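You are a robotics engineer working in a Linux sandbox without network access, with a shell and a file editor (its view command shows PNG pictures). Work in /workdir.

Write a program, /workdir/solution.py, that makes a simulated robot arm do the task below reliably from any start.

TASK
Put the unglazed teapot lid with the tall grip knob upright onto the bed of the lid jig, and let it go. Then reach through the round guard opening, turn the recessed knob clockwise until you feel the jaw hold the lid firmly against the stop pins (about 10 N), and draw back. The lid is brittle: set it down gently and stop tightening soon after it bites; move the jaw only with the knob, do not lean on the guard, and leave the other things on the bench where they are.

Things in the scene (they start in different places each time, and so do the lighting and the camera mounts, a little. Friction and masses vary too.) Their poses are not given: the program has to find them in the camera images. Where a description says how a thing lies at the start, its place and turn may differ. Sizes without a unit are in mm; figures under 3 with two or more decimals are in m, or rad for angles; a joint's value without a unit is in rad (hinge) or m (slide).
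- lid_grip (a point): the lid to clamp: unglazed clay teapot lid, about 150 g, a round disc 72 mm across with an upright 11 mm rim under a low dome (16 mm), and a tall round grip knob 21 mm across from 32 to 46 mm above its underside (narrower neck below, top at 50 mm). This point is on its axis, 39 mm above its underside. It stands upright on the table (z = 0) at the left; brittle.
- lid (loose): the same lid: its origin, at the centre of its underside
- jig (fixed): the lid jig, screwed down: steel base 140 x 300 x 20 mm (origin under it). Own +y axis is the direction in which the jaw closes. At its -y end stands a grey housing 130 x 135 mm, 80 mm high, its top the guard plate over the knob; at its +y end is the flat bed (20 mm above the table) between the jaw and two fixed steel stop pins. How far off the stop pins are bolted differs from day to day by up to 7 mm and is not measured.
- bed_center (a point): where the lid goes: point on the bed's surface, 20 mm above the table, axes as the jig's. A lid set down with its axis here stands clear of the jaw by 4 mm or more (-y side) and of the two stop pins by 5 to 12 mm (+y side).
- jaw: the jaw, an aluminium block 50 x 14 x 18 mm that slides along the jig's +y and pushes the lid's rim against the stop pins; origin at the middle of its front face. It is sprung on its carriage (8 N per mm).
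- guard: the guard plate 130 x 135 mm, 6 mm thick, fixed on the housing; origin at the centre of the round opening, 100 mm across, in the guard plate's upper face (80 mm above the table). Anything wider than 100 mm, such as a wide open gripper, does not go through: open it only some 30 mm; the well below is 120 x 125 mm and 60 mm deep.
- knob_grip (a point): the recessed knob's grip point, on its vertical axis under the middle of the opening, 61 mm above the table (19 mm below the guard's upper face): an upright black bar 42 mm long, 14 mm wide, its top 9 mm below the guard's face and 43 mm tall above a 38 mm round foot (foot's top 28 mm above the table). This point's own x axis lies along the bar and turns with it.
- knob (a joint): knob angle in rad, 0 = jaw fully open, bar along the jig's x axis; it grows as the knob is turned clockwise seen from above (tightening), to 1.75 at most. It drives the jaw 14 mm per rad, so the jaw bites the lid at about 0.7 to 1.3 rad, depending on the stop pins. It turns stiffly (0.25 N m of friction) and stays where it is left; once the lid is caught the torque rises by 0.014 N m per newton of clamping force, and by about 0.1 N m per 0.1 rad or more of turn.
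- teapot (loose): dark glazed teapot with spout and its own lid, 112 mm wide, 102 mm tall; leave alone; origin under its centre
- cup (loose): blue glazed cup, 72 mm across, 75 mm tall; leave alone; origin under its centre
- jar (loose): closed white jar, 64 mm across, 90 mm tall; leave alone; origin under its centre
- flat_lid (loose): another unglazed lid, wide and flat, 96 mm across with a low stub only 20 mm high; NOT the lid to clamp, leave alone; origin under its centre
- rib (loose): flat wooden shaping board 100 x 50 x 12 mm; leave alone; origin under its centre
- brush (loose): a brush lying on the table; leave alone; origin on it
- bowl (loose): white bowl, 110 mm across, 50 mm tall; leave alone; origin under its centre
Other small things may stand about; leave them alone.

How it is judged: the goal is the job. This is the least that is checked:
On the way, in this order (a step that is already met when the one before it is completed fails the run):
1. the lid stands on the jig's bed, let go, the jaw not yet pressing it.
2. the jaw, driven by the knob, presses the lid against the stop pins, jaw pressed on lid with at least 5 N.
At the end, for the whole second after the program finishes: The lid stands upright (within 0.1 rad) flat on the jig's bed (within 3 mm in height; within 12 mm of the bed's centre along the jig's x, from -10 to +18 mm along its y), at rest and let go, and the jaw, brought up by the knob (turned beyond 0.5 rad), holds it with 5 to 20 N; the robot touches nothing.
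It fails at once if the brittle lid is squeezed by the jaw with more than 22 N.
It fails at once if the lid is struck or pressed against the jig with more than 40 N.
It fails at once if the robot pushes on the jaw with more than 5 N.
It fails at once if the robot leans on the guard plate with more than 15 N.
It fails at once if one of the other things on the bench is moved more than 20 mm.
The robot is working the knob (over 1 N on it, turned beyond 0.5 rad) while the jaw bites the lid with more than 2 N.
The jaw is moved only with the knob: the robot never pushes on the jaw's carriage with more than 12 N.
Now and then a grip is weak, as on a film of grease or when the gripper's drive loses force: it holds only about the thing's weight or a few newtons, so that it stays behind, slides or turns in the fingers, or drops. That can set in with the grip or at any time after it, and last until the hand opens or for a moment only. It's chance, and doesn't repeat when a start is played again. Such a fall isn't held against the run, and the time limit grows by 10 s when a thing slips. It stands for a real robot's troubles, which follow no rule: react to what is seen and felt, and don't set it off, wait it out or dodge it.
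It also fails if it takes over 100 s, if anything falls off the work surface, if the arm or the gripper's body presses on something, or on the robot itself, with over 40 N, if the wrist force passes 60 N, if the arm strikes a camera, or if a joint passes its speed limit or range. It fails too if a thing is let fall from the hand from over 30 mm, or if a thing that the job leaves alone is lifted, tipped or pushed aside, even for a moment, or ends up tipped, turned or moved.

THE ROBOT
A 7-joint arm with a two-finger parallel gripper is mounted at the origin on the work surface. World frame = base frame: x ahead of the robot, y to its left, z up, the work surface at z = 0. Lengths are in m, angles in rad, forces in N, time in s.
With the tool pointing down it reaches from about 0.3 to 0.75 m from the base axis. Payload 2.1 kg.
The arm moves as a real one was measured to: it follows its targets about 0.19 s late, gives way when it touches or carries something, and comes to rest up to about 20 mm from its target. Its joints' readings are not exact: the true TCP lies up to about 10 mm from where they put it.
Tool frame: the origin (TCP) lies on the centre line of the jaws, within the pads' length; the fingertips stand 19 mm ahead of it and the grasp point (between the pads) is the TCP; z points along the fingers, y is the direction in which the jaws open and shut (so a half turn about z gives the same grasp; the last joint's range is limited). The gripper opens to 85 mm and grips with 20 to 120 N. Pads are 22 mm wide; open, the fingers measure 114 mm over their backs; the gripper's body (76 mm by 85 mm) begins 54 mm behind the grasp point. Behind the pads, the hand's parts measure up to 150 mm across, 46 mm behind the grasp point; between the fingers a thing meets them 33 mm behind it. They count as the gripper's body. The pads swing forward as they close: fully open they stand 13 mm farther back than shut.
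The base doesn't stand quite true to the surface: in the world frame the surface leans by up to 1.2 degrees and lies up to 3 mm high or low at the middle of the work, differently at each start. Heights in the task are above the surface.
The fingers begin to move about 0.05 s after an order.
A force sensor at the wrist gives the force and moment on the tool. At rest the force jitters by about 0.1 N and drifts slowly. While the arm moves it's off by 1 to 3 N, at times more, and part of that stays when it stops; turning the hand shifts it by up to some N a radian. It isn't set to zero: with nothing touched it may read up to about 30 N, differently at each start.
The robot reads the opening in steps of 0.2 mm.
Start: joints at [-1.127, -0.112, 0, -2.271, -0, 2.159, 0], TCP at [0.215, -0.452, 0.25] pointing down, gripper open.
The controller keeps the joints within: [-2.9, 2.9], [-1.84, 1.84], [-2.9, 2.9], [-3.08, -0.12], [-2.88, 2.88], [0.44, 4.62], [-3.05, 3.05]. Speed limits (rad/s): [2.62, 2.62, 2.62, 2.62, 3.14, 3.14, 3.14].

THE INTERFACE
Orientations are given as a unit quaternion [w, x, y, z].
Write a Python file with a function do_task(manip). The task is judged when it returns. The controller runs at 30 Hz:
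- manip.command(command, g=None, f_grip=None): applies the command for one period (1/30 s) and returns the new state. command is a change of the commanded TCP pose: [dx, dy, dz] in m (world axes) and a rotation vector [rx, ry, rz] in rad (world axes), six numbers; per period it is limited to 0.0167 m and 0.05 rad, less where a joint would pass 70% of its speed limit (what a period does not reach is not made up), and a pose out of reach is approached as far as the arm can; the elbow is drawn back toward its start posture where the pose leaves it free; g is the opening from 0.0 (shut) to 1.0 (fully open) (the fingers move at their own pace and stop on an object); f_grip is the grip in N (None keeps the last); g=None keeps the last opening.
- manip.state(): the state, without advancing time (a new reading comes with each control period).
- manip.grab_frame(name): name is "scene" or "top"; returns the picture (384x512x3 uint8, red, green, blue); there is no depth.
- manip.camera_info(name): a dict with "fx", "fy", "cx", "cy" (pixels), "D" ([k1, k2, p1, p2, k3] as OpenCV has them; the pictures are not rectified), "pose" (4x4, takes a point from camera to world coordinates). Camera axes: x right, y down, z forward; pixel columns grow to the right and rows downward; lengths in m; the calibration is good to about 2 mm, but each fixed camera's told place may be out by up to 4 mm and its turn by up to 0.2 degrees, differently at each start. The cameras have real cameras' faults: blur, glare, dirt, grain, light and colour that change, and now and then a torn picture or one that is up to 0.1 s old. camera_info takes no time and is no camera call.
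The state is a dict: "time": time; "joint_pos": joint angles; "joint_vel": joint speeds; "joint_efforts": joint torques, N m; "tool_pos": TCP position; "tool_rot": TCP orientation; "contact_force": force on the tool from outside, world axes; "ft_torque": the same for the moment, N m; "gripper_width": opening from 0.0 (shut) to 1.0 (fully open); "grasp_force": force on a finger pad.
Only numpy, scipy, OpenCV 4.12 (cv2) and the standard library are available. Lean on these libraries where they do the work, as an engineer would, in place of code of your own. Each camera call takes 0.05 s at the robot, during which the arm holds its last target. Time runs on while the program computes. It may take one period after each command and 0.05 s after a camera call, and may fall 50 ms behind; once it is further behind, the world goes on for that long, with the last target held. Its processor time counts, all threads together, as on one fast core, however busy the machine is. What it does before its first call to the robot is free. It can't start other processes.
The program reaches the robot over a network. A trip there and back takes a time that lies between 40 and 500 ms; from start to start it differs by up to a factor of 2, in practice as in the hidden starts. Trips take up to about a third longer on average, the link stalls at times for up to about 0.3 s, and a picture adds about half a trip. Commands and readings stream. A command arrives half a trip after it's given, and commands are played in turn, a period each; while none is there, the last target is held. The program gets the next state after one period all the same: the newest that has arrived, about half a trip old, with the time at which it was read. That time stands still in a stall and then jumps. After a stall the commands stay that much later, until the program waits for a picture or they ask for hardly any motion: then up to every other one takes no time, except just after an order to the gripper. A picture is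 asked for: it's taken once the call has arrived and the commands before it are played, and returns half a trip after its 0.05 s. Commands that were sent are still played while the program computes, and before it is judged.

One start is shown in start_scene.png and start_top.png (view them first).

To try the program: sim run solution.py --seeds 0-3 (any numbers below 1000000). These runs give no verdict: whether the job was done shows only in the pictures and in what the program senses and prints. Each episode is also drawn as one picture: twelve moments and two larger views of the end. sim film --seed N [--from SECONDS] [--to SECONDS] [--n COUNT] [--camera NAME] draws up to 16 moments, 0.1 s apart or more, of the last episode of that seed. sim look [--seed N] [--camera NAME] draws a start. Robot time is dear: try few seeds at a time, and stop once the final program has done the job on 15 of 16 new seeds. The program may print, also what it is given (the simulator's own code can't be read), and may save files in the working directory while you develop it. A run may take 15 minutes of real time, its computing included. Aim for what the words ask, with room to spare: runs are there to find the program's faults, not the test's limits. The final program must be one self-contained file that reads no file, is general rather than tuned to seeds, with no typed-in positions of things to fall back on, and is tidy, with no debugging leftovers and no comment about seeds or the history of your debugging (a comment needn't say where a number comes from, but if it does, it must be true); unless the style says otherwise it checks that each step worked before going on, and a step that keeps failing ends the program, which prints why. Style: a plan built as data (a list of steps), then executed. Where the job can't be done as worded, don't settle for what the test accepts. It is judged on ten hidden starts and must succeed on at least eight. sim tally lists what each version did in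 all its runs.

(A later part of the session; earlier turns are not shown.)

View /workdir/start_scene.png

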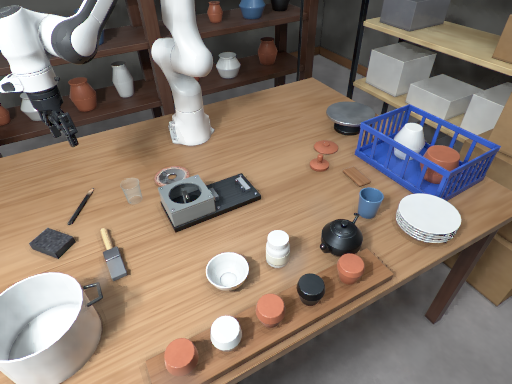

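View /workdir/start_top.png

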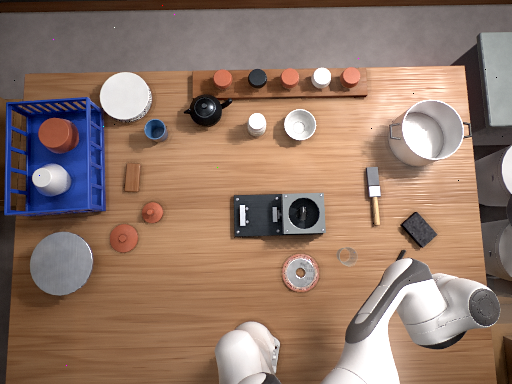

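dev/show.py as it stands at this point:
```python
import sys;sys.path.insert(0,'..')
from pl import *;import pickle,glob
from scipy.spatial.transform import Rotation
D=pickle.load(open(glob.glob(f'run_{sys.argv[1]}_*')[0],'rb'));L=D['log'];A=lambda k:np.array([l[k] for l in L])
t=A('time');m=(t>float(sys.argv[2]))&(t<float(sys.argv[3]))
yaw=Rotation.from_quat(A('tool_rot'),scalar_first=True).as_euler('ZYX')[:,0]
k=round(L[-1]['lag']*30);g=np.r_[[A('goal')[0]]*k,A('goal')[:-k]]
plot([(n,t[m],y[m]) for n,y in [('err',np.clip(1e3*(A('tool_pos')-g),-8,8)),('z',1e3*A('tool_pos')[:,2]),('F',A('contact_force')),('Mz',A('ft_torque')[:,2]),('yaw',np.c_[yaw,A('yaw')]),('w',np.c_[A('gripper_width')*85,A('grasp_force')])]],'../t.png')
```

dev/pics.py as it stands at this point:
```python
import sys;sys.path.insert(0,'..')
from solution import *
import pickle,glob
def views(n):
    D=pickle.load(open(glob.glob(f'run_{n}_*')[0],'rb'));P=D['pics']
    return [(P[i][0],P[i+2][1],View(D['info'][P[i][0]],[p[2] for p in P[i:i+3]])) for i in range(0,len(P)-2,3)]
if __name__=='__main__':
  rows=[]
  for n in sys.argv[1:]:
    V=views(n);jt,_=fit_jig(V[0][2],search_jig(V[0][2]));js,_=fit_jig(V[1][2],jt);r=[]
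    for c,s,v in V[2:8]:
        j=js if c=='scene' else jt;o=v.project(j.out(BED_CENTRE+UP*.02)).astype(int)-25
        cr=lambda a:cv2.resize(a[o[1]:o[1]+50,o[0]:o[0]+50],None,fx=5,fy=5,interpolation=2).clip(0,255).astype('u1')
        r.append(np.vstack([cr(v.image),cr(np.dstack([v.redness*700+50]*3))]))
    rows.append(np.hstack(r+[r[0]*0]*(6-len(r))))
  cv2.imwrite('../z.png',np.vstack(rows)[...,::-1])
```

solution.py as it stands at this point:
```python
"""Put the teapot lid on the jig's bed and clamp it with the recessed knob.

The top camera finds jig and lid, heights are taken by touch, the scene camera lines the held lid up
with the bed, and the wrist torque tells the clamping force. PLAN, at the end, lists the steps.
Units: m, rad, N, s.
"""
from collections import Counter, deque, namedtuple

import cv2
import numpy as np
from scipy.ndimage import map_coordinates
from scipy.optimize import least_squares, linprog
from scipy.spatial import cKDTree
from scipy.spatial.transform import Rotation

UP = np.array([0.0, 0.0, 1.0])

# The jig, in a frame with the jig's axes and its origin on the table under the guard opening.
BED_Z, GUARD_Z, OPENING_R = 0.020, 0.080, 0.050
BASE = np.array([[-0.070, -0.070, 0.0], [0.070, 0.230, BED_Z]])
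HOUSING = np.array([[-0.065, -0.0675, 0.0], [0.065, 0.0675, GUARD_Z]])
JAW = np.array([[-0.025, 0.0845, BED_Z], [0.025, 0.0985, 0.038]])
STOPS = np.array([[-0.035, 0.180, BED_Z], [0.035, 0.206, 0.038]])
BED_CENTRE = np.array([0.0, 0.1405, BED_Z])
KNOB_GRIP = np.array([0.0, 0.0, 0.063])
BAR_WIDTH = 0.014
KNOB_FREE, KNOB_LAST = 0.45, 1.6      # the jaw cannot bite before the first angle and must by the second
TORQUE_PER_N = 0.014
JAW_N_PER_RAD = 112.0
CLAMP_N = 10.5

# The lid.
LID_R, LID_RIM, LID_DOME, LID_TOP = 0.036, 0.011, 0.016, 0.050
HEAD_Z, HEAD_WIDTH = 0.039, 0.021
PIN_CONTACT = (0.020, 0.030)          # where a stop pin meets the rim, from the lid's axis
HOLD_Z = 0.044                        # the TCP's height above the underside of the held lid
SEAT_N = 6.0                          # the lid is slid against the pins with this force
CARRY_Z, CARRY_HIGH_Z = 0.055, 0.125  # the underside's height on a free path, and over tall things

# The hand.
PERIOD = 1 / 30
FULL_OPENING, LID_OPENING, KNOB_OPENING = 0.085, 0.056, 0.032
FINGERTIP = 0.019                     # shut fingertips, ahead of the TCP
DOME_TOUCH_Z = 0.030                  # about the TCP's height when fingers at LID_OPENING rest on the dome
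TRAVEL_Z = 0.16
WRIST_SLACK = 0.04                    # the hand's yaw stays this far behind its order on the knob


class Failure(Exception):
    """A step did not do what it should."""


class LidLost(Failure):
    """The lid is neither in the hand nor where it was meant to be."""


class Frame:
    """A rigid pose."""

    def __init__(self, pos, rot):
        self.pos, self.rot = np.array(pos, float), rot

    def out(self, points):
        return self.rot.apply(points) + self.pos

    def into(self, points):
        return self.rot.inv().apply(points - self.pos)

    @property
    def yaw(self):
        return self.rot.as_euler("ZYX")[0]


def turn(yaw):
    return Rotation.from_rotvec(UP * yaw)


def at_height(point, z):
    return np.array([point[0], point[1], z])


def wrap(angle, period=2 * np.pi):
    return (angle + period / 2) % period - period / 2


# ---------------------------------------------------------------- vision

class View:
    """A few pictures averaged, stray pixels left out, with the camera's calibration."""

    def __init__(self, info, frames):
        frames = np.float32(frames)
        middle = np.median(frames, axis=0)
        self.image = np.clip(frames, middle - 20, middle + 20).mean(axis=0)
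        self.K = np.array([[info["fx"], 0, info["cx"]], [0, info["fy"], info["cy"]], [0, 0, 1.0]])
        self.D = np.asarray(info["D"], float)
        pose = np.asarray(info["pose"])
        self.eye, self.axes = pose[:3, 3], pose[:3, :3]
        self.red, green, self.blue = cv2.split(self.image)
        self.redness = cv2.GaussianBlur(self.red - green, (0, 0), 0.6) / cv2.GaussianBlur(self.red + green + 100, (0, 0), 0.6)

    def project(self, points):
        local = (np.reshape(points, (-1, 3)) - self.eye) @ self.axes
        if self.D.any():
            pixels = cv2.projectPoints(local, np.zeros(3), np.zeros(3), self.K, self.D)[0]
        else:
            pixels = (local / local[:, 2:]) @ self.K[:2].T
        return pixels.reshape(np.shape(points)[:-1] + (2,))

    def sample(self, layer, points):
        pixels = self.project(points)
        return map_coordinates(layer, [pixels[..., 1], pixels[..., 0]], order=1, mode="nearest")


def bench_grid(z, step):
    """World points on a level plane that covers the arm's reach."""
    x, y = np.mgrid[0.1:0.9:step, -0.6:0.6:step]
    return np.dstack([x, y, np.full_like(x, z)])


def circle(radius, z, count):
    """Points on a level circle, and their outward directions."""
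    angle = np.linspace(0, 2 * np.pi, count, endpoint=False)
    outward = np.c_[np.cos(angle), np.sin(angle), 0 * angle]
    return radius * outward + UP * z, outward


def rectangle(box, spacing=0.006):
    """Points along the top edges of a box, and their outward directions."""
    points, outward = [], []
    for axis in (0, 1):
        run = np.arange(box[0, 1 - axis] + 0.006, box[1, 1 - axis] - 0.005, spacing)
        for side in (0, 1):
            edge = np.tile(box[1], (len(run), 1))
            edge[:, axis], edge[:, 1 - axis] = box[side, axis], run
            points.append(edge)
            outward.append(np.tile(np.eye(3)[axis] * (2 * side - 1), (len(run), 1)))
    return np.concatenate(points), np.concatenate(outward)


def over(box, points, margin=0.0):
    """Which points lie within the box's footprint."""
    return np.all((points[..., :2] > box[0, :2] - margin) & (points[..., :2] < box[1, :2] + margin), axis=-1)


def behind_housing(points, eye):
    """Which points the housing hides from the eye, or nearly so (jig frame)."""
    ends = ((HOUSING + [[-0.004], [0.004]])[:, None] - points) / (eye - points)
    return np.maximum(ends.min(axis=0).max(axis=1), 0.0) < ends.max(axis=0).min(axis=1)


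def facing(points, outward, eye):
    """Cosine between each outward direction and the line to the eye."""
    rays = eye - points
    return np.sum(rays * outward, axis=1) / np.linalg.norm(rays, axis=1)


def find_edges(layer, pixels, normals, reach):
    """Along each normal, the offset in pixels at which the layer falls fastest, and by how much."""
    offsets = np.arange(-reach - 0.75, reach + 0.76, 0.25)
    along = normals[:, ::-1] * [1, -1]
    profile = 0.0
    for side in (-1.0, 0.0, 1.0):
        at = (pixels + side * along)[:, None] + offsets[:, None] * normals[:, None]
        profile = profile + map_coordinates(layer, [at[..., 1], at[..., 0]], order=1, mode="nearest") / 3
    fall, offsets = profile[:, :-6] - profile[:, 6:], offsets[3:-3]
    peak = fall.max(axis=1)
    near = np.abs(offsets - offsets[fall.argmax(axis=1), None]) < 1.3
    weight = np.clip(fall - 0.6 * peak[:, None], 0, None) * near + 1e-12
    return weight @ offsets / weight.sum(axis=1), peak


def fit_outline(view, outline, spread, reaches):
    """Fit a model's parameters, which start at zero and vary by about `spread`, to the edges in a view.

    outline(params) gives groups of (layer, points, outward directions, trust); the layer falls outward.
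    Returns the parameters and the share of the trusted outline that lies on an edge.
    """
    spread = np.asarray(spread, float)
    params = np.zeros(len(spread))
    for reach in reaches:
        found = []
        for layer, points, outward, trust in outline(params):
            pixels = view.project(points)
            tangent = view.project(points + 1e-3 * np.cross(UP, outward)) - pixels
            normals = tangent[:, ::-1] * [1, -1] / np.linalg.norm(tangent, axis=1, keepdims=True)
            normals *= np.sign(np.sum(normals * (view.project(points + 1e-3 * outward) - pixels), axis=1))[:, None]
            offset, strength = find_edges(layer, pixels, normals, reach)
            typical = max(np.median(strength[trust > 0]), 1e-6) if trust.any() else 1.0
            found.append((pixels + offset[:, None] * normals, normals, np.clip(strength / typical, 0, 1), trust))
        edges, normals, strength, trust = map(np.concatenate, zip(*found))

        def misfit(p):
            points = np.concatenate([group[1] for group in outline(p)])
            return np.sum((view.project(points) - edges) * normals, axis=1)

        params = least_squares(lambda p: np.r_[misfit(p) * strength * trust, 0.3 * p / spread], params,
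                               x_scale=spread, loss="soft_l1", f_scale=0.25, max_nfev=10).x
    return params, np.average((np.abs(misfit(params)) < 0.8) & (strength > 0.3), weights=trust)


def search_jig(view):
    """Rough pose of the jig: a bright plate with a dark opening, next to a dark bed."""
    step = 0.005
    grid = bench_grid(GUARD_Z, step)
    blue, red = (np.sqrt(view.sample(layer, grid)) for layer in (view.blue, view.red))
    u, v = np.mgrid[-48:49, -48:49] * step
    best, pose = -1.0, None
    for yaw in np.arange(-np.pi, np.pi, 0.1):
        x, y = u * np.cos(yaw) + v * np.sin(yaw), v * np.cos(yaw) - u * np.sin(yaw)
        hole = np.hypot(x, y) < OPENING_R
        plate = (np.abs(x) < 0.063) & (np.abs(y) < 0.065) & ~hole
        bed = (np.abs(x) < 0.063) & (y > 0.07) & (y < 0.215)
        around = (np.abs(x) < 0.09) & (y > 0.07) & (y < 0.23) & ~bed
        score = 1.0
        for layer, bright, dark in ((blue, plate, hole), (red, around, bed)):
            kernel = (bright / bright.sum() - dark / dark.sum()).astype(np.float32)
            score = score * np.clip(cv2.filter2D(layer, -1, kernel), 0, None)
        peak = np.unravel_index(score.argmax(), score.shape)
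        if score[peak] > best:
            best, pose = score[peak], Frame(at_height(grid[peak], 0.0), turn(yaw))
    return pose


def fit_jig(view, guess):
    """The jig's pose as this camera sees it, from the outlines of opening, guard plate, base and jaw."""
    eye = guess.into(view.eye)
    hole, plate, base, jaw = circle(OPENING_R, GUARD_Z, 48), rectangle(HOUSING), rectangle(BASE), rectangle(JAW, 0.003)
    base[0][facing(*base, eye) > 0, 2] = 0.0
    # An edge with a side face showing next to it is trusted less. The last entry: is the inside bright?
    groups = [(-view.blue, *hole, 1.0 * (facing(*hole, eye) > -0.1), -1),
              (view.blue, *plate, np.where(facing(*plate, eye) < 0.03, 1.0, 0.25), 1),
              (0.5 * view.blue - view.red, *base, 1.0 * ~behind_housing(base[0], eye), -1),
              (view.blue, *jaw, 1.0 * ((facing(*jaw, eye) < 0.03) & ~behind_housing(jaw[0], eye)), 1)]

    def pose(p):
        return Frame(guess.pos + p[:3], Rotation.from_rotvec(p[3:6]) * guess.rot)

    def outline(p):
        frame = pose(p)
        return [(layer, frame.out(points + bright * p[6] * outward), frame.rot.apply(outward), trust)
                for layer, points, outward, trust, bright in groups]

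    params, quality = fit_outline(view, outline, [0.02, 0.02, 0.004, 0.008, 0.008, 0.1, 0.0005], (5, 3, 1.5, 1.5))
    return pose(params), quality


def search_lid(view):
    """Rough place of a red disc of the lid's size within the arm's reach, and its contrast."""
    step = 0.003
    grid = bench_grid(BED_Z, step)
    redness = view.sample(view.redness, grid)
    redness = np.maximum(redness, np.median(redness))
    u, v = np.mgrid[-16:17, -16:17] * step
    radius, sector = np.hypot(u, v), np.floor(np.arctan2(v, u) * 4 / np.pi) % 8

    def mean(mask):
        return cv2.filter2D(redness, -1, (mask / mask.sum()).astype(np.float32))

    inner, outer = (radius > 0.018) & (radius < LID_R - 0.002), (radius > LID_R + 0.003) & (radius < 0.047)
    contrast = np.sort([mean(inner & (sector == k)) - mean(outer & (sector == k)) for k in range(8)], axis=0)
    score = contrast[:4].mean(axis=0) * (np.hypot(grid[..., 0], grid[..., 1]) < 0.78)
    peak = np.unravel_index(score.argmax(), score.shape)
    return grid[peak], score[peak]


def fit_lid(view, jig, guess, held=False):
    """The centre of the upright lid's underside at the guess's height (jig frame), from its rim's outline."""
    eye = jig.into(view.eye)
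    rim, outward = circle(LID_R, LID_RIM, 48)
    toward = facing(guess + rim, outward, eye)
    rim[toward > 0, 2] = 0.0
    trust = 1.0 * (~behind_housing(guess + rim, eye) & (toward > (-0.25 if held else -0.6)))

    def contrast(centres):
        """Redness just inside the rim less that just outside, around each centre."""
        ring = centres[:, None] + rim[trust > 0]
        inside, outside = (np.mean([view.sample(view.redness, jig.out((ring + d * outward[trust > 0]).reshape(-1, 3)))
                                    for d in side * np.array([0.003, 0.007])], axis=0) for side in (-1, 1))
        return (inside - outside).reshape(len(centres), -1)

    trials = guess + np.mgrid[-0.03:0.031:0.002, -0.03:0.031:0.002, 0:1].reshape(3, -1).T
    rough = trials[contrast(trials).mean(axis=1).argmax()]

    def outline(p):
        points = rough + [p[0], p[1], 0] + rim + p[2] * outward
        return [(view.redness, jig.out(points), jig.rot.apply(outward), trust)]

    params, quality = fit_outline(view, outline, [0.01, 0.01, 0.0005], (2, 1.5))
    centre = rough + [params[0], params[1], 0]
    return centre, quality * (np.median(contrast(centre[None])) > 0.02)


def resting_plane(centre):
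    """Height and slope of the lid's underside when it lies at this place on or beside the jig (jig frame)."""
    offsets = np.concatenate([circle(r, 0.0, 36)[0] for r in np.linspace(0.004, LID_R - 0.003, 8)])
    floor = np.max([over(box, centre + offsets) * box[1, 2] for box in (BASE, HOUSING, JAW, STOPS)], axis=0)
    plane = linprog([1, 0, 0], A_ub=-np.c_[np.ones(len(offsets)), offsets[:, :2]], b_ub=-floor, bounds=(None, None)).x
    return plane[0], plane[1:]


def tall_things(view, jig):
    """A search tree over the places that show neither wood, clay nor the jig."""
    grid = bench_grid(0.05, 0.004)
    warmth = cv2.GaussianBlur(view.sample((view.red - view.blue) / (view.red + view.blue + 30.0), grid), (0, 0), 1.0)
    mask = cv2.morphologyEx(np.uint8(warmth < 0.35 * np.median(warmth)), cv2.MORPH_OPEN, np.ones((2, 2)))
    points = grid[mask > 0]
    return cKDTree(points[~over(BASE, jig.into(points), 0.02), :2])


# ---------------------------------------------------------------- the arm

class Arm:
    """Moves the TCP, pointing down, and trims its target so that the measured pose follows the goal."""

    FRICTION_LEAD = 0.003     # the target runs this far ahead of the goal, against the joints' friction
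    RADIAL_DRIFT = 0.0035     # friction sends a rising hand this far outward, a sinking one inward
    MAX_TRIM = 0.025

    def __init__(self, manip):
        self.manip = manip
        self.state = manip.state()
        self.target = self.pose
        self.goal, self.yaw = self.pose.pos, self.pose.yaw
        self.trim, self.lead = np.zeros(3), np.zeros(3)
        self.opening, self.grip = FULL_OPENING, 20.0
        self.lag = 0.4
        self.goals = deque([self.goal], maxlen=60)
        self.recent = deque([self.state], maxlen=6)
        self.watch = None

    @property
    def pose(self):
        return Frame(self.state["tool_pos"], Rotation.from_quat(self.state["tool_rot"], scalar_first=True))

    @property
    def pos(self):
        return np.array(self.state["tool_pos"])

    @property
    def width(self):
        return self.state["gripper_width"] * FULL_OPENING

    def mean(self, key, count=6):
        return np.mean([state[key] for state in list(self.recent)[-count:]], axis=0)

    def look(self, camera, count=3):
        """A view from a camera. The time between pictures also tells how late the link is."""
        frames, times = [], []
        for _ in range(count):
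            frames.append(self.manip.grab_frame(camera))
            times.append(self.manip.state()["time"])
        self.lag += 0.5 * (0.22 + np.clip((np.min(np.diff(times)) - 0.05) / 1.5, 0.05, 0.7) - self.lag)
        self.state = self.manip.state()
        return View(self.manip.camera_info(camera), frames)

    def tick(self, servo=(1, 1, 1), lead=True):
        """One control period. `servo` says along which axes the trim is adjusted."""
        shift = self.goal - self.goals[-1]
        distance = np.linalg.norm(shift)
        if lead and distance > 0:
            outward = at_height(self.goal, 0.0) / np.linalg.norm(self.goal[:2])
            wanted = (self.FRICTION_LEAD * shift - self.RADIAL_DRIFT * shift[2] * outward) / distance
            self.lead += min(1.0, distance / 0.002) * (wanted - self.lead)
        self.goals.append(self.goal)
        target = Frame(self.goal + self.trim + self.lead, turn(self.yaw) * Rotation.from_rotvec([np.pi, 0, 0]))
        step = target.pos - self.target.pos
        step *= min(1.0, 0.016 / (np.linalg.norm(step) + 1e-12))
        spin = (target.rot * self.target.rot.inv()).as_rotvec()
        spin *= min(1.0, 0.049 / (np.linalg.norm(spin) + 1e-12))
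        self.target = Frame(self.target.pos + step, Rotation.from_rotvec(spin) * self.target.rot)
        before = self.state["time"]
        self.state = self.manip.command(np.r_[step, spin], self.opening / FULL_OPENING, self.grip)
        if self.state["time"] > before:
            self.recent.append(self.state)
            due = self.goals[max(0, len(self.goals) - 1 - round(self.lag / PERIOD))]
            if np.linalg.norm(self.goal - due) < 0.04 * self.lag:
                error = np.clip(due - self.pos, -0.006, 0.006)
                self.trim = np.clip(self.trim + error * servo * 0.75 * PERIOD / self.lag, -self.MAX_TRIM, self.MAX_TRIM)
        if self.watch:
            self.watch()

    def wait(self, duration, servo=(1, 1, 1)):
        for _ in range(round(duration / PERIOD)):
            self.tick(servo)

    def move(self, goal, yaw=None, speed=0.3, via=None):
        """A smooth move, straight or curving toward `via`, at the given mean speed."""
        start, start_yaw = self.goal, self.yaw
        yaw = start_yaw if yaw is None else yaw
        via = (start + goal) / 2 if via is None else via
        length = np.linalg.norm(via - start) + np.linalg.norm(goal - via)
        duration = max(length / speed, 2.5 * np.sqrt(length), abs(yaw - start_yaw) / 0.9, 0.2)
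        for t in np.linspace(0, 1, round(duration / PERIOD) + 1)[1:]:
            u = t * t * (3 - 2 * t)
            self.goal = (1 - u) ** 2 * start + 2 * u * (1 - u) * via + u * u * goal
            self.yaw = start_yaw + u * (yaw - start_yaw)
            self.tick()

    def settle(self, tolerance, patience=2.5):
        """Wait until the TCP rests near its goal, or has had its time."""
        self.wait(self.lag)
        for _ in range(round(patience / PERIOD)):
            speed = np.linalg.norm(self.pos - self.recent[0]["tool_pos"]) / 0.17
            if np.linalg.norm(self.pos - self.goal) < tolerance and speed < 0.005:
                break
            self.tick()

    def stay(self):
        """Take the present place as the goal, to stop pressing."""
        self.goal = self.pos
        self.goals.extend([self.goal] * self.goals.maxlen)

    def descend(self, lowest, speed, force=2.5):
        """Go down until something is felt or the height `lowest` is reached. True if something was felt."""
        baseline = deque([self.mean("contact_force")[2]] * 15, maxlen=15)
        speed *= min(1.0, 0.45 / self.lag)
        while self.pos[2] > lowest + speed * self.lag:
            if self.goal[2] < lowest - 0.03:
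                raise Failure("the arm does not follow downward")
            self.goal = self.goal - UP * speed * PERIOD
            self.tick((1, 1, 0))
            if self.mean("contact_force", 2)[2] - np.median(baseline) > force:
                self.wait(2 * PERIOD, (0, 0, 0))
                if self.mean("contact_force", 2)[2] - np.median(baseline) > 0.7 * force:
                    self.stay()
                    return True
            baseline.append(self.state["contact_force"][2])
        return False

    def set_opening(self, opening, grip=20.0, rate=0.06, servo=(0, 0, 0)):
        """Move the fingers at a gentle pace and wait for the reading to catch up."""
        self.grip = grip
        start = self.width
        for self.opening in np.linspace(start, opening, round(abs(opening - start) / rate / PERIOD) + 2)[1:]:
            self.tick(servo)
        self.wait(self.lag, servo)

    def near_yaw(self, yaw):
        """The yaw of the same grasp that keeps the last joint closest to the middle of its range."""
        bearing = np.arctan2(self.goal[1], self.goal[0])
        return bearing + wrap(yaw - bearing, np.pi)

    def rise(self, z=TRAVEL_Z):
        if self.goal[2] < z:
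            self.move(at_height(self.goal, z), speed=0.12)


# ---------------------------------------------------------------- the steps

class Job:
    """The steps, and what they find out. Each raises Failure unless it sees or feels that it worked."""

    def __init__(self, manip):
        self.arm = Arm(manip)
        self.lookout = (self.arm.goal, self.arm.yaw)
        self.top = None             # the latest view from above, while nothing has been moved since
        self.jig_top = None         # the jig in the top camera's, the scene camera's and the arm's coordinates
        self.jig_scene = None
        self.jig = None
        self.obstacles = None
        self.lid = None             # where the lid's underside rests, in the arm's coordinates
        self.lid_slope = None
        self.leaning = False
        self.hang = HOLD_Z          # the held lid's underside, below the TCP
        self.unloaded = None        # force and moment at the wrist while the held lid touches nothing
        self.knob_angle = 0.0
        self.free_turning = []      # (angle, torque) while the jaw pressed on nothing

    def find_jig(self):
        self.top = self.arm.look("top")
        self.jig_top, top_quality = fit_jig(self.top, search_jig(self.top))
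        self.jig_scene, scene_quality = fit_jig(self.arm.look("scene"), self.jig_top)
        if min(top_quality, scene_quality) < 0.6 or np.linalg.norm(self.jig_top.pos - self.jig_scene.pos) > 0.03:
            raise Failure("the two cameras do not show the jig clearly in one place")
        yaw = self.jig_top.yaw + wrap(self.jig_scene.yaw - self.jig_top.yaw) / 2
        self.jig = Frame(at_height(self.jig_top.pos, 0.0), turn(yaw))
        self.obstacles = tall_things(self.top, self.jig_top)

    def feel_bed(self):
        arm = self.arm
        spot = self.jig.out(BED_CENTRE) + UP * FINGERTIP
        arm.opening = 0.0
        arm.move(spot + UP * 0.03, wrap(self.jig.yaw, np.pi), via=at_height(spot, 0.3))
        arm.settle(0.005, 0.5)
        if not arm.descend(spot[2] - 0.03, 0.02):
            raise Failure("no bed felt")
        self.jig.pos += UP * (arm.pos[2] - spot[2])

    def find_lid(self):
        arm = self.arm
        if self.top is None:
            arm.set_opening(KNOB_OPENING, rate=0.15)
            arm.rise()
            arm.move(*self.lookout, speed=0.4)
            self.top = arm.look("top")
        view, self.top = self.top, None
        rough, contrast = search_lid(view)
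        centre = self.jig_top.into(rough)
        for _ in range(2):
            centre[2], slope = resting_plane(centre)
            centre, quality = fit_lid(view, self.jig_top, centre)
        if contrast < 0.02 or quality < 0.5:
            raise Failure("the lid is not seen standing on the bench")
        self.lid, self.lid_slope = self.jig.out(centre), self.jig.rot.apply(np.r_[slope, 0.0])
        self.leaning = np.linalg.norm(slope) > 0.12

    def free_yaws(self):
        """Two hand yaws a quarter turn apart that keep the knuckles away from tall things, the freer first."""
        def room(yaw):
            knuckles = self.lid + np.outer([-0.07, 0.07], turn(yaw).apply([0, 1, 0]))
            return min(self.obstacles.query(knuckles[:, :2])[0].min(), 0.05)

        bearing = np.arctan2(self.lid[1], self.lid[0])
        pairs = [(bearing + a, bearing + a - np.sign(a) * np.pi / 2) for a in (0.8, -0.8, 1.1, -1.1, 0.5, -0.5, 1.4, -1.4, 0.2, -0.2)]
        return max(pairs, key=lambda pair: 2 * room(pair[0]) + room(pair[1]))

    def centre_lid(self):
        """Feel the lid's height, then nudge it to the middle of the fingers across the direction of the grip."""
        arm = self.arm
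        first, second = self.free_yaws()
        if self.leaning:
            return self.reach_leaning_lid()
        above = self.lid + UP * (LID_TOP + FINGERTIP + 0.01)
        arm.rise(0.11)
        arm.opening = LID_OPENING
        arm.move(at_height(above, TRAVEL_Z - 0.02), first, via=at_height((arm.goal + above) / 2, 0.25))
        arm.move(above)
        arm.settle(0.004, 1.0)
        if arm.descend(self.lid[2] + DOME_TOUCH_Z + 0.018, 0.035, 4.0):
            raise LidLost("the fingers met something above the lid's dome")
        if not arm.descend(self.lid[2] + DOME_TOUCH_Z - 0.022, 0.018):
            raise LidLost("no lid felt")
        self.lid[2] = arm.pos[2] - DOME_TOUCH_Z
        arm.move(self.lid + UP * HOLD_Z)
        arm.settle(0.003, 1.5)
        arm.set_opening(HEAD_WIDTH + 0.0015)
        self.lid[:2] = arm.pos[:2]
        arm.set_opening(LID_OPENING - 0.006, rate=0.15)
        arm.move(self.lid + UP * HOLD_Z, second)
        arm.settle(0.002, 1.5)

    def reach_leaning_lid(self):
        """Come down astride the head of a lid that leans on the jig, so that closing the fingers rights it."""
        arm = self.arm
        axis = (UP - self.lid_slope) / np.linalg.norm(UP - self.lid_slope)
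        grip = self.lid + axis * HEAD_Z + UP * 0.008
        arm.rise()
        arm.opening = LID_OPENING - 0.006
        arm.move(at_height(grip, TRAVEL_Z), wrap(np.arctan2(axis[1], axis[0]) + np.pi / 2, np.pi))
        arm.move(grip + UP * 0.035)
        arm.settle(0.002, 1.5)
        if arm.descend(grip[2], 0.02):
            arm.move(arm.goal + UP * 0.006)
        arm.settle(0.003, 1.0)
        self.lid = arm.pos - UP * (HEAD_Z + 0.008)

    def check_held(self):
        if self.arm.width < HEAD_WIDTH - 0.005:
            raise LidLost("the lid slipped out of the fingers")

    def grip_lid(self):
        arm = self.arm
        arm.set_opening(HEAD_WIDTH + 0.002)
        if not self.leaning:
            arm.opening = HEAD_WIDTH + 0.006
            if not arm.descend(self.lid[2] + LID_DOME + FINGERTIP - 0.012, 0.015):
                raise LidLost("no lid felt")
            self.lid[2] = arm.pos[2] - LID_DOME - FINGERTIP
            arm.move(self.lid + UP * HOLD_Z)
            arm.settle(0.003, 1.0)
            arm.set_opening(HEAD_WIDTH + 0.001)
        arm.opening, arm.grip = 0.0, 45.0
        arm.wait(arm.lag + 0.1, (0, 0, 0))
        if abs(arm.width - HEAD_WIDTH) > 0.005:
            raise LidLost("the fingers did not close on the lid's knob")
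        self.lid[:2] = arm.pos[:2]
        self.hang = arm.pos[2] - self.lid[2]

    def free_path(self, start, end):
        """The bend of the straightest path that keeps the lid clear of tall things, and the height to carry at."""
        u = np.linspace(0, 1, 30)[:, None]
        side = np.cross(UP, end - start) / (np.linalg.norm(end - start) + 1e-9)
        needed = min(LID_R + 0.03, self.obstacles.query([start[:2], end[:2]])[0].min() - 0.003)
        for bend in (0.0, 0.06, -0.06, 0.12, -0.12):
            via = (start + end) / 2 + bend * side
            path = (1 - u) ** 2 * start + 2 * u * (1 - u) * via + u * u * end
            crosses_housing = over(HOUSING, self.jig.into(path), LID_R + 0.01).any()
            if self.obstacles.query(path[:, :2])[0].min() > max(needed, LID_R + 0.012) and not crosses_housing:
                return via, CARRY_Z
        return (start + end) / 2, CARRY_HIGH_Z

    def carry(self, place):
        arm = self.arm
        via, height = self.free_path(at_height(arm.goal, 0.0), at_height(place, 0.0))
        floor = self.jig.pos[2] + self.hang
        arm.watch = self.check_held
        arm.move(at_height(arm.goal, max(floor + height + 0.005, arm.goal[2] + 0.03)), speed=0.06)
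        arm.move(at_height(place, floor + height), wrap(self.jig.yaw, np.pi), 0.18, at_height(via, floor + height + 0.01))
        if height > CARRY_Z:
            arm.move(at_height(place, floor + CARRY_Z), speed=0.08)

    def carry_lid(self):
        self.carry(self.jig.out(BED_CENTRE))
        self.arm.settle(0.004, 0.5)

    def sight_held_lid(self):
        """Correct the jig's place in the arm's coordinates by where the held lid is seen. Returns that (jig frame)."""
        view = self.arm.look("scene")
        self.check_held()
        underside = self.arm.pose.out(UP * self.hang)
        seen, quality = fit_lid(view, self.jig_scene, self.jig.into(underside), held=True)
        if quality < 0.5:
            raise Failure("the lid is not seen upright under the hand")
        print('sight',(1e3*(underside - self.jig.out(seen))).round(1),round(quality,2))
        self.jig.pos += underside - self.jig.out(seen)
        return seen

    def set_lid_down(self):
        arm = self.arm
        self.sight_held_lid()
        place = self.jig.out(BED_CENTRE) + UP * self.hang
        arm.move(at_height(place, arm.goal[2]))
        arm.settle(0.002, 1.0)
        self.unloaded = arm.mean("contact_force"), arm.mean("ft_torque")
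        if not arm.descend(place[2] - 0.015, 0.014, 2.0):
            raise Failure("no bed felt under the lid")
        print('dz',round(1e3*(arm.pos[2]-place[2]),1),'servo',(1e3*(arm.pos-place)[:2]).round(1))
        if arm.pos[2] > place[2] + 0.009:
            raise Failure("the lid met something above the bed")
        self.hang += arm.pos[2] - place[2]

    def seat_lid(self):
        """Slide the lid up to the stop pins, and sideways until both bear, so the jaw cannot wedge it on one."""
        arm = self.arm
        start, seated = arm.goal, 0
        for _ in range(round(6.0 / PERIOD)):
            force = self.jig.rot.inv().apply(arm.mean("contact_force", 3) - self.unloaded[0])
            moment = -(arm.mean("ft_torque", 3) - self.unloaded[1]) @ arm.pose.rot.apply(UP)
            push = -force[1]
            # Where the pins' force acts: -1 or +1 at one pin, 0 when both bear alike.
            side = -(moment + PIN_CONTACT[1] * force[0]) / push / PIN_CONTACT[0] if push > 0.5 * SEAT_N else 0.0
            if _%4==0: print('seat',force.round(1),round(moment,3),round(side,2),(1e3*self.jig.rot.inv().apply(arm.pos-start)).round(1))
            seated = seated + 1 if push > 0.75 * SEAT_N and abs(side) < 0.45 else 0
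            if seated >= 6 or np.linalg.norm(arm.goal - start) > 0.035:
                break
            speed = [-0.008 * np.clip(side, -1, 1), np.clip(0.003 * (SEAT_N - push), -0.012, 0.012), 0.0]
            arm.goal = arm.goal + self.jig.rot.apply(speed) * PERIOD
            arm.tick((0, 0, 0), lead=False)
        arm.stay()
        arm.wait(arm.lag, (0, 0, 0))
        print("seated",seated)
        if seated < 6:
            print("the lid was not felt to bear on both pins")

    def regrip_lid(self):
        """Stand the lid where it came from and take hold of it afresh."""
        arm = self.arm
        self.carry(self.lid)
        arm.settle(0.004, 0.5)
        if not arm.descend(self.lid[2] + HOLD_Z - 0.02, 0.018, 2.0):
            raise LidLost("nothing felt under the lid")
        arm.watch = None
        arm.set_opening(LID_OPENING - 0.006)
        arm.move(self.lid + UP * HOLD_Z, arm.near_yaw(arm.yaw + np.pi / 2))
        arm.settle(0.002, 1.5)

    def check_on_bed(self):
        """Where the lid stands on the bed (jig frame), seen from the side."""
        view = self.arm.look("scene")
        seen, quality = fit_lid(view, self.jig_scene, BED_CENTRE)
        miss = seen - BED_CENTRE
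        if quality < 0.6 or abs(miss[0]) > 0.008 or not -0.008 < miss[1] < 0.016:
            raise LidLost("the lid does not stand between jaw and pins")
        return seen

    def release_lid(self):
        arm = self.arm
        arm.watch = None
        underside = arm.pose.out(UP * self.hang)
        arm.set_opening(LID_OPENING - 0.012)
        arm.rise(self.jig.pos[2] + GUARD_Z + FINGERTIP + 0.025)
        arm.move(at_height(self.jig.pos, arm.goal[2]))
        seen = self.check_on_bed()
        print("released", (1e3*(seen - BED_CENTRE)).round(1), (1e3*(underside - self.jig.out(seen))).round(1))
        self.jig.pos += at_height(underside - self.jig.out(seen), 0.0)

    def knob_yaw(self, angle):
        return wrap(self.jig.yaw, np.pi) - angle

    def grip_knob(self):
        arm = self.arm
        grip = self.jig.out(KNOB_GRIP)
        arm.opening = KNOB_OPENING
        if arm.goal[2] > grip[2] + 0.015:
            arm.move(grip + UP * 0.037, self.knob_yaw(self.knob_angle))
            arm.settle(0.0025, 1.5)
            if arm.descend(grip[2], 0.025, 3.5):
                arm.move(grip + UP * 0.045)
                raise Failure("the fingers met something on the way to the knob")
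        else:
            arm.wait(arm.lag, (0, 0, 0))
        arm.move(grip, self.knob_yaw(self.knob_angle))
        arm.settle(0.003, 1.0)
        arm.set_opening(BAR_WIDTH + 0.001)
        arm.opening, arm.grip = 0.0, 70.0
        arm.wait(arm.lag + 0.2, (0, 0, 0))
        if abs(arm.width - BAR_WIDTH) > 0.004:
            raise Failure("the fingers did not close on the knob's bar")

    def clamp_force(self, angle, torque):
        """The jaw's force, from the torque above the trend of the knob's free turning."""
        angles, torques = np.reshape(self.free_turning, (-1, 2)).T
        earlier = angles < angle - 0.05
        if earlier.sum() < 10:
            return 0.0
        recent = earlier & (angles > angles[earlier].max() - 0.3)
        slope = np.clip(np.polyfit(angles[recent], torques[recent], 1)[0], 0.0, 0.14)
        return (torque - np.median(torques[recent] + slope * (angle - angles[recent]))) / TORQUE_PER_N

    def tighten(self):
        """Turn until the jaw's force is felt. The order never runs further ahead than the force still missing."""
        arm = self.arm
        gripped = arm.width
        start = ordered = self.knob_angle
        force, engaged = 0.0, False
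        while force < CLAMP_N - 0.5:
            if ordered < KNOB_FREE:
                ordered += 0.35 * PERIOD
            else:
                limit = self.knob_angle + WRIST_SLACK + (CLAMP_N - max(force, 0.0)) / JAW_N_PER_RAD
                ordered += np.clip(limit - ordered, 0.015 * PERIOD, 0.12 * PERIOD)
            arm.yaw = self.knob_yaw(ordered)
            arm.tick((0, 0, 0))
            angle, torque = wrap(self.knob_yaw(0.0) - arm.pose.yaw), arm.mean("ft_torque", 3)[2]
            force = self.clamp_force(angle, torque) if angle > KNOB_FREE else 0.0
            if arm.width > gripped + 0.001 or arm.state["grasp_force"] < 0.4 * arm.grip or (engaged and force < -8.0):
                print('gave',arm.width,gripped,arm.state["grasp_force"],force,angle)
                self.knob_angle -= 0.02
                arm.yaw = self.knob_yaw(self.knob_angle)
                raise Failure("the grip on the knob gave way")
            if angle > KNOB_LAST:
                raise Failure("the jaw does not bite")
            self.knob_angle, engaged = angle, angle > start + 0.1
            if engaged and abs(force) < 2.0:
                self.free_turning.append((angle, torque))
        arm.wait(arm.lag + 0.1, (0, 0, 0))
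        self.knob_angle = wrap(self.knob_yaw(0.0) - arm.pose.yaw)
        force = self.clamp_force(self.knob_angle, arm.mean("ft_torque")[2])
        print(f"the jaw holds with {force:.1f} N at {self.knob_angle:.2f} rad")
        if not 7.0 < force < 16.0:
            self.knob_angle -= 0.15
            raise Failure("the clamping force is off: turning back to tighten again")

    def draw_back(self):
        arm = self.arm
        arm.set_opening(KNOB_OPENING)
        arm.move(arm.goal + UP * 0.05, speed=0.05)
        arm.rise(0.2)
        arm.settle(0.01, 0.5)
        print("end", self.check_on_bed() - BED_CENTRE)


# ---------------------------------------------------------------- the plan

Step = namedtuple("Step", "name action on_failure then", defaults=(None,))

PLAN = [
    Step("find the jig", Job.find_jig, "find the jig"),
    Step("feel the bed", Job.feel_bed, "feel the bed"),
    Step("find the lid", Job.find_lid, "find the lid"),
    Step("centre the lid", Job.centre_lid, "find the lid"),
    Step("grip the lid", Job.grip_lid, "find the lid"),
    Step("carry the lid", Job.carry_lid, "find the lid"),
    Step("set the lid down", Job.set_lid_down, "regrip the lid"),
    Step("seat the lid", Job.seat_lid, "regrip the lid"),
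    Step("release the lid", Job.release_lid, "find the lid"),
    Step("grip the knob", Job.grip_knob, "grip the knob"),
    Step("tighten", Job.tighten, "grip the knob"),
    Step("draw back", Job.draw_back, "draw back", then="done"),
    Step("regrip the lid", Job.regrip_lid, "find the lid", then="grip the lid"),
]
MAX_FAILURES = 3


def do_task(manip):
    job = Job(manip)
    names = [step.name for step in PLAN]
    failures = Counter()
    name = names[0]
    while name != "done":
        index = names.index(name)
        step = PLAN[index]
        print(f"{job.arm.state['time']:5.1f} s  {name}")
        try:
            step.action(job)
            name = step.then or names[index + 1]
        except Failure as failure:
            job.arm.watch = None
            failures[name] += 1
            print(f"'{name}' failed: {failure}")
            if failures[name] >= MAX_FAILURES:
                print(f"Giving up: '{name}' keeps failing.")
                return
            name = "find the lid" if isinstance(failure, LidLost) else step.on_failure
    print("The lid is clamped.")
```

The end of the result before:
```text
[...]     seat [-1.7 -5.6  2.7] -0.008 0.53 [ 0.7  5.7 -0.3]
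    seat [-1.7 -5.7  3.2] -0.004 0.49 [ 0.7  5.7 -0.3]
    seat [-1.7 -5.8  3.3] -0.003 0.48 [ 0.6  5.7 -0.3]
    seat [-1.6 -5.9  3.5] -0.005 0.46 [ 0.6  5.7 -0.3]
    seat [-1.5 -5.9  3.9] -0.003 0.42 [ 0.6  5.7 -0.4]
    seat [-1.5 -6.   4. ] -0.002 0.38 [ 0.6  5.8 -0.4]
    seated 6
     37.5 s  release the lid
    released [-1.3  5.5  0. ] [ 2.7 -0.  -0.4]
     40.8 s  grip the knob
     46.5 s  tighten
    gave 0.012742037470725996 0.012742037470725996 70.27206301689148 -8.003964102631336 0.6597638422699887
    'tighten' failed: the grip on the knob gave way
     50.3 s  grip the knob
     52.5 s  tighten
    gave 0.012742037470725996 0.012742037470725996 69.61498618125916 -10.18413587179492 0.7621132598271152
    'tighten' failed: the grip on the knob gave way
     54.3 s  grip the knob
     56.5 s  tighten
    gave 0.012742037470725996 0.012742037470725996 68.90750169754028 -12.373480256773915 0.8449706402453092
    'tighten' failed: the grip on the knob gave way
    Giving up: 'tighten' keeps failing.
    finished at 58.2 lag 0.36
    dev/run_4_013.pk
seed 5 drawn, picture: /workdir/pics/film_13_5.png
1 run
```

```bash
cd /workdir/dev; python3 show.py 4 44 59;  python3 pics.py 4
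```

View /workdir/t.png

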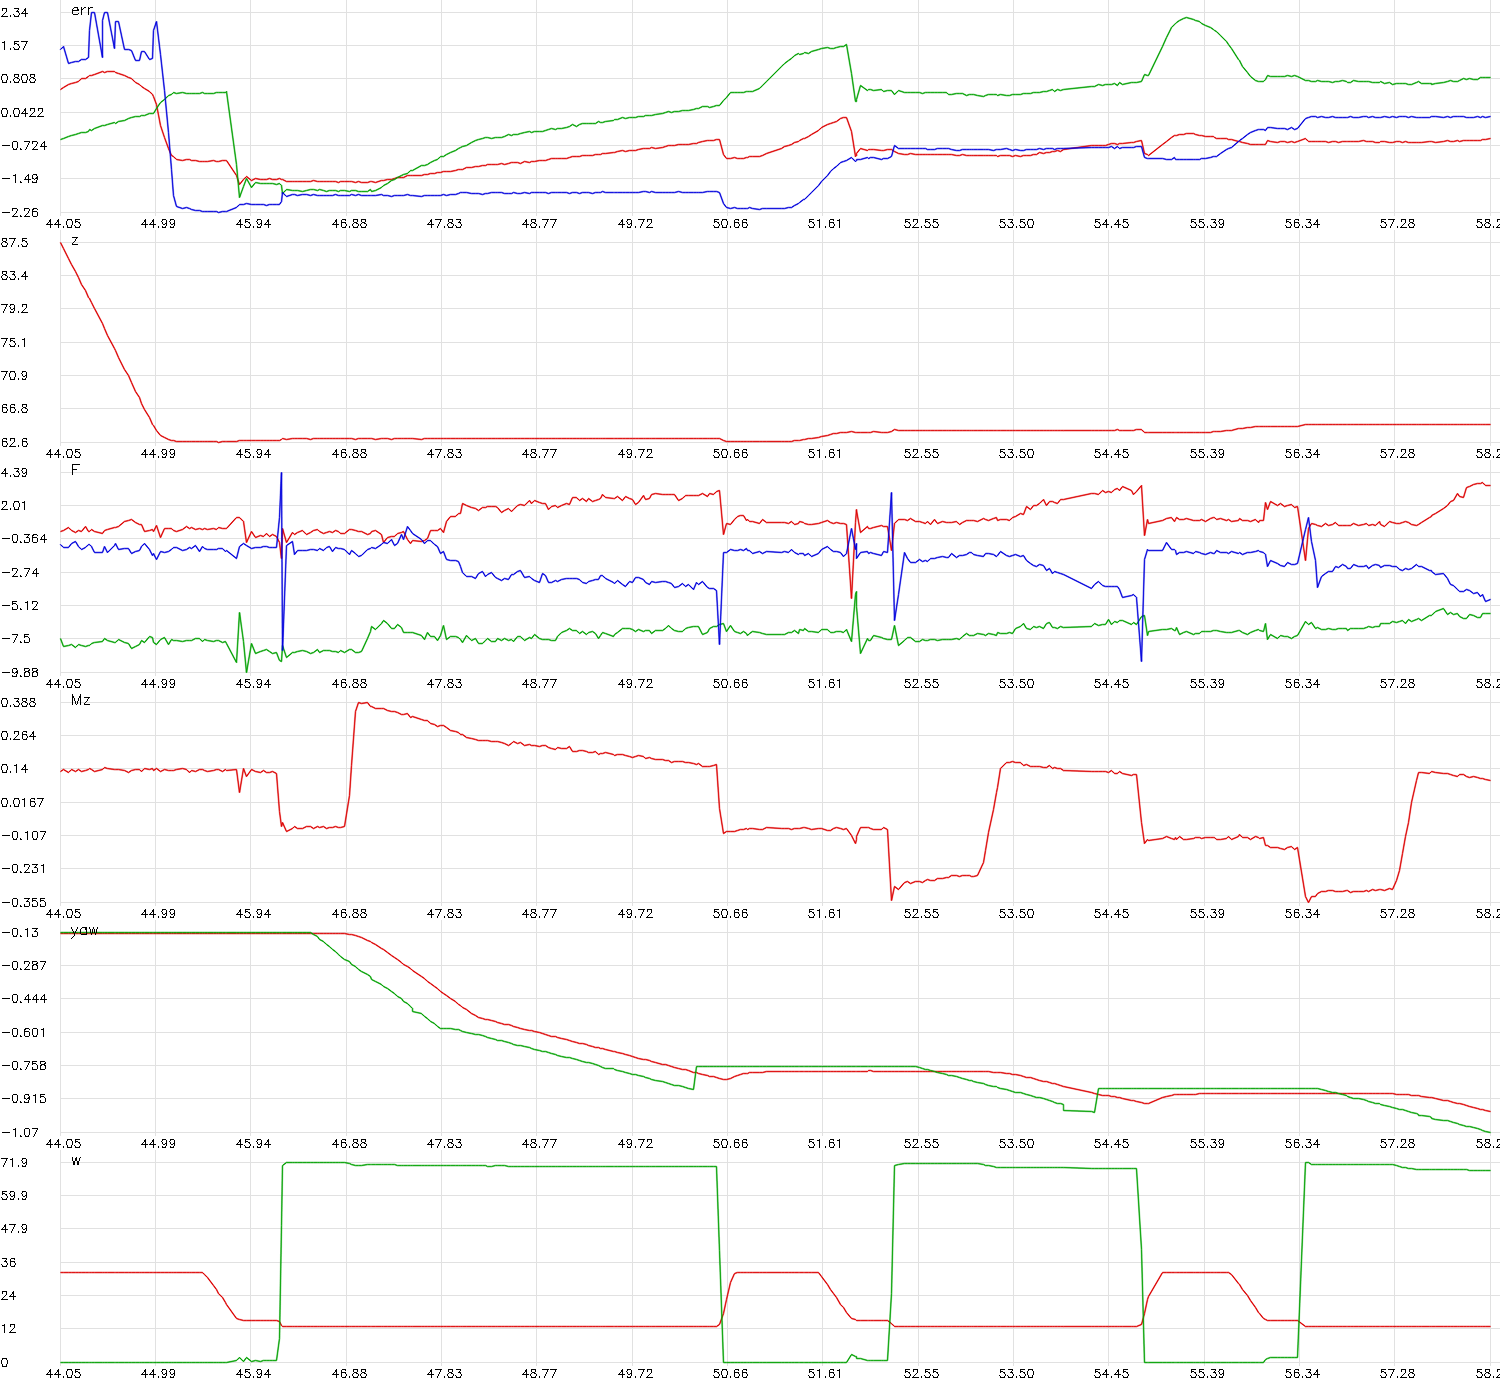

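```bash
cd /workdir; cat > dev/ed.py <<'E'
class Ed:
    def __init__(s): s.s=open('/workdir/solution.py').read()
    def rep(s,a,b):
        assert s.s.count(a)==1,(a,s.s.count(a)); s.s=s.s.replace(a,b)
    def sect(s,a,b,new):
        i=s.s.index(a);j=s.s.index(b,i);s.s=s.s[:i]+new+s.s[j:]
    def save(s): open('/workdir/solution.py','w').write(s.s)
E
cd dev; python3 - <<'E'
from ed import *
e=Ed()
e.rep("from scipy.spatial.transform import Rotation\n","from scipy.spatial.transform import Rotation\nfrom scipy.stats import theilslopes\n")
e.sect('    def clamp_force','    def tighten','''    def clamp_force(self, angle, torque):
        """The jaw's force, from the torque above its trend in free turning (the sensor drifts as the hand turns)."""
        angles, torques = np.reshape(self.free_turning, (-1, 2)).T
        earlier = angles < angle - 0.05
        if earlier.sum() < 10:
            return 0.0
        recent = earlier & (angles > angles[earlier].max() - 0.3)
        slope, offset = theilslopes(torques[recent], angles[recent], method="joint")[:2]
        return (torque - offset - slope * angle) / TORQUE_PER_N

''')
e.rep("        force, engaged = 0.0, False\n","        force, sampled = 0.0, start + 0.08\n")
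e.rep('''if arm.width > gripped + 0.001 or arm.state["grasp_force"] < 0.4 * arm.grip or (engaged and force < -8.0):''','''if abs(arm.width - gripped) > 0.001 or arm.state["grasp_force"] < 0.4 * arm.grip:''')
e.rep('''            self.knob_angle, engaged = angle, angle > start + 0.1
            if engaged and abs(force) < 2.0:
                self.free_turning.append((angle, torque))
''','''            self.knob_angle = angle
            if angle > sampled + 0.003 and force < 2.0:
                self.free_turning.append((angle, torque))
                sampled = angle
''')
e.rep("abs(side) < 0.45","abs(side) < 0.65")
e.rep("speed = [-0.008 * np.clip(side, -1, 1), np.clip(0.003 * (SEAT_N - push), -0.012, 0.012), 0.0]","speed = np.clip([-0.01 * side, 0.004 * (SEAT_N - push), 0.003 * (force[2] - 2.2)], -0.014, 0.014)")
e.rep("if _%4==0: print('seat'","if _%8==0: print('seat'")
e.rep("> 0.035:\n                break","> 0.04:\n                break")
e.save()
E
cd ..; (cat solution.py dev/rec_tail.py; cat <<'E'
_s=Job.sight_held_lid
def _off(self):
    r=_s(self); self.jig.pos+=self.jig.rot.apply([0.004*np.sign(self.jig.yaw),0,0]); return r
Job.sight_held_lid=_off
E
) > rec.py; sim run rec.py --seeds 5-7
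```

```text
seed 5: ran (62.78 s, 0.49 s of it while the program computed)
  peaks (forces smoothed over 0.04 s; joint_speed as a share of its limit): {'wrist_N': 11.35, 'joint_speed': 0.39}
  printed:
      0.0 s  find the jig
      2.1 s  feel the bed
      7.7 s  find the lid
      7.7 s  centre the lid
     19.9 s  grip the lid
     24.3 s  carry the lid
     28.3 s  set the lid down
    sight [ 0.7 -5.9  0. ] 1.0
    dz 1.6 servo [ 2.2 -0. ]
     33.8 s  seat the lid
    seat [-0.6 -0.5  2.3] -0.013 0.0 [0. 0. 0.]
    seat [-1.  -0.1  4.1] -0.018 0.0 [ 0.2  0.1 -0.2]
    seat [-0.8 -0.8  3.5] -0.019 0.0 [ 0.3  0.2 -0.2]
    seat [-0.1 -1.   2.8] 0.007 0.0 [ 0.4  2.3 -0.1]
    seat [-0.  -2.1  1.9] 0.006 0.0 [ 0.5  3.9 -0.1]
    seat [ 0.4 -3.2  0.8] 0.034 -0.73 [ 0.6  4.2 -0. ]
    seat [ 0.6 -4.3  0.4] 0.056 -0.84 [0.8 4.6 0. ]
    seat [ 0.6 -5.1  0.3] 0.069 -0.84 [0.9 4.8 0. ]
    seat [ 0.7 -5.6  0.1] 0.076 -0.86 [1.1 5.1 0.1]
    seat [ 0.7 -5.7 -0.2] 0.078 -0.87 [1.4 5.4 0.2]
    seat [-0.2 -6.4  1.2] 0.014 -0.06 [ 3.4  6.8 -0.1]
    seated 6
     36.9 s  release the lid
    released [-2.3  6.7  0. ] [ 8.1 -1.4 -0.2]
     40.4 s  grip the knob
     46.1 s  tighten
    the jaw holds with 10.8 N at 1.08 rad
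     54.0 s  draw back
    end [-0.00299904  0.00850762  0.        ]
    The lid is clamped.
    finished at 58.4 lag 0.37
    end TOP lid [-0.2  5.5  0. ] 1.0
    dev/run_5_013.pk
seed 6: ran (63.6 s, 0.51 s of it while the program computed)
  peaks (forces smoothed over 0.04 s; joint_speed as a share of its limit): {'wrist_N': 11.16, 'joint_speed': 0.4}
  printed:
      0.0 s  find the jig
      1.8 s  feel the bed
      7.4 s  find the lid
      7.4 s  centre the lid
     20.1 s  grip the lid
     24.2 s  carry the lid
     28.1 s  set the lid down
    sight [ 4.3 -1.5  0. ] 1.0
    dz 1.8 servo [-0.1  0.1]
     33.0 s  seat the lid
    seat [-0.6  0.1  2.8] -0.015 0.0 [0. 0. 0.]
    seat [-1.2  0.1  3.9] -0.024 0.0 [ 0.2  0.1 -0.2]
    seat [ 0.1 -0.4  1.7] -0.005 0.0 [ 0.2  0.6 -0.1]
    seat [ 0.4 -0.8  1.6] 0.002 0.0 [-0.2  3.7 -0.1]
    seat [ 1.1 -2.6  0.5] 0.012 0.0 [-0.1  3.8 -0.1]
    seat [ 1.1 -3.7  0.9] 0.027 -0.83 [-0.1  4.1 -0.1]
    seat [ 1.2 -4.7  1.2] 0.047 -0.89 [ 0.   4.4 -0.1]
    seat [ 0.7 -5.3  0.7] 0.065 -0.83 [0.2 4.7 0.1]
    seat [ 0.8 -5.6 -0.2] 0.072 -0.85 [0.5 5.1 0.3]
    seat [ 1.4 -5.3  0.4] 0.064 -0.99 [2.4 6.3 0.5]
    seat [ 1.3 -4.6  0.2] 0.055 -1.04 [ 5.5  8.2 -0.3]
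    seated 6
     36.2 s  release the lid
    released [-0.7  9.   0. ] [ 6.3 -1.6 -0.5]
     39.5 s  grip the knob
     46.0 s  tighten
    the jaw holds with 11.3 N at 1.20 rad
     55.3 s  draw back
    end [-0.00113602  0.01059482  0.        ]
    The lid is clamped.
    finished at 59.4 lag 0.34
    end TOP lid [0.5 8.6 0. ] 1.0
    dev/run_6_029.pk
seed 7: ran (66.65 s, 0.47 s of it while the program computed)
  peaks (forces smoothed over 0.04 s; joint_speed as a share of its limit): {'wrist_N': 11.73, 'joint_speed': 0.39}
  printed:
      0.0 s  find the jig
      1.9 s  feel the bed
      7.3 s  find the lid
      7.3 s  centre the lid
     19.7 s  grip the lid
     24.2 s  carry the lid
     28.5 s  set the lid down
    sight [-0.3 -4.2  0. ] 1.0
    dz 1.5 servo [-0.5  0.3]
     34.2 s  seat the lid
    seat [-0.9  0.3  3.5] -0.019 0.0 [0. 0. 0.]
    seat [-1.1  0.2  3.6] -0.026 0.0 [ 0.1 -0.  -0.1]
    seat [-0.3 -0.6  2.2] -0.013 0.0 [ 0.2  0.4 -0.1]
    seat [-0.2 -0.9  2.7] -0.006 0.0 [ 0.4  2.9 -0. ]
    seat [-0.1 -1.2  2.2] -0.004 0.0 [0.5 6.1 0.1]
    seat [ 0.2 -2.3  1.7] -0.0 0.0 [0.5 7.1 0.1]
    seat [ 0.4 -3.5  0.9] 0.03 -0.59 [0.6 7.4 0.1]
    seat [ 0.4 -4.6  0.9] 0.05 -0.66 [0.8 7.7 0.2]
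    seat [ 0.5 -5.3  1. ] 0.06 -0.7 [0.9 8.  0.2]
    seat [ 0.4 -5.7  0.5] 0.068 -0.7 [1.  8.2 0.3]
    seat [ 0.3 -5.9  0.5] 0.072 -0.7 [1.  8.2 0.2]
    seat [ 0.4 -6.1  0.5] 0.074 -0.7 [1.2 8.3 0.2]
    seat [ 0.4 -4.5  1.2] 0.051 -0.69 [ 2.9  9.2 -0.2]
    seat [-0.1 -6.9  1.6] 0.058 -0.4 [ 6.  11.  -0.1]
    seated 6
     38.2 s  release the lid
    released [-1.3 10.   0. ] [ 6.6 -0.8 -0.1]
     41.4 s  grip the knob
     48.1 s  tighten
    the jaw holds with 10.6 N at 1.31 rad
     58.2 s  draw back
    end [-0.00129651  0.01056655  0.        ]
    The lid is clamped.
    finished at 62.4 lag 0.36
    end TOP lid [0.8 9.1 0. ] 1.0
    dev/run_7_015.pk
seed 5 drawn, picture: /workdir/pics/film_16_5.png
seed 6 drawn, picture: /workdir/pics/film_16_6.png
seed 7 drawn, picture: /workdir/pics/film_16_7.png
3 run
```

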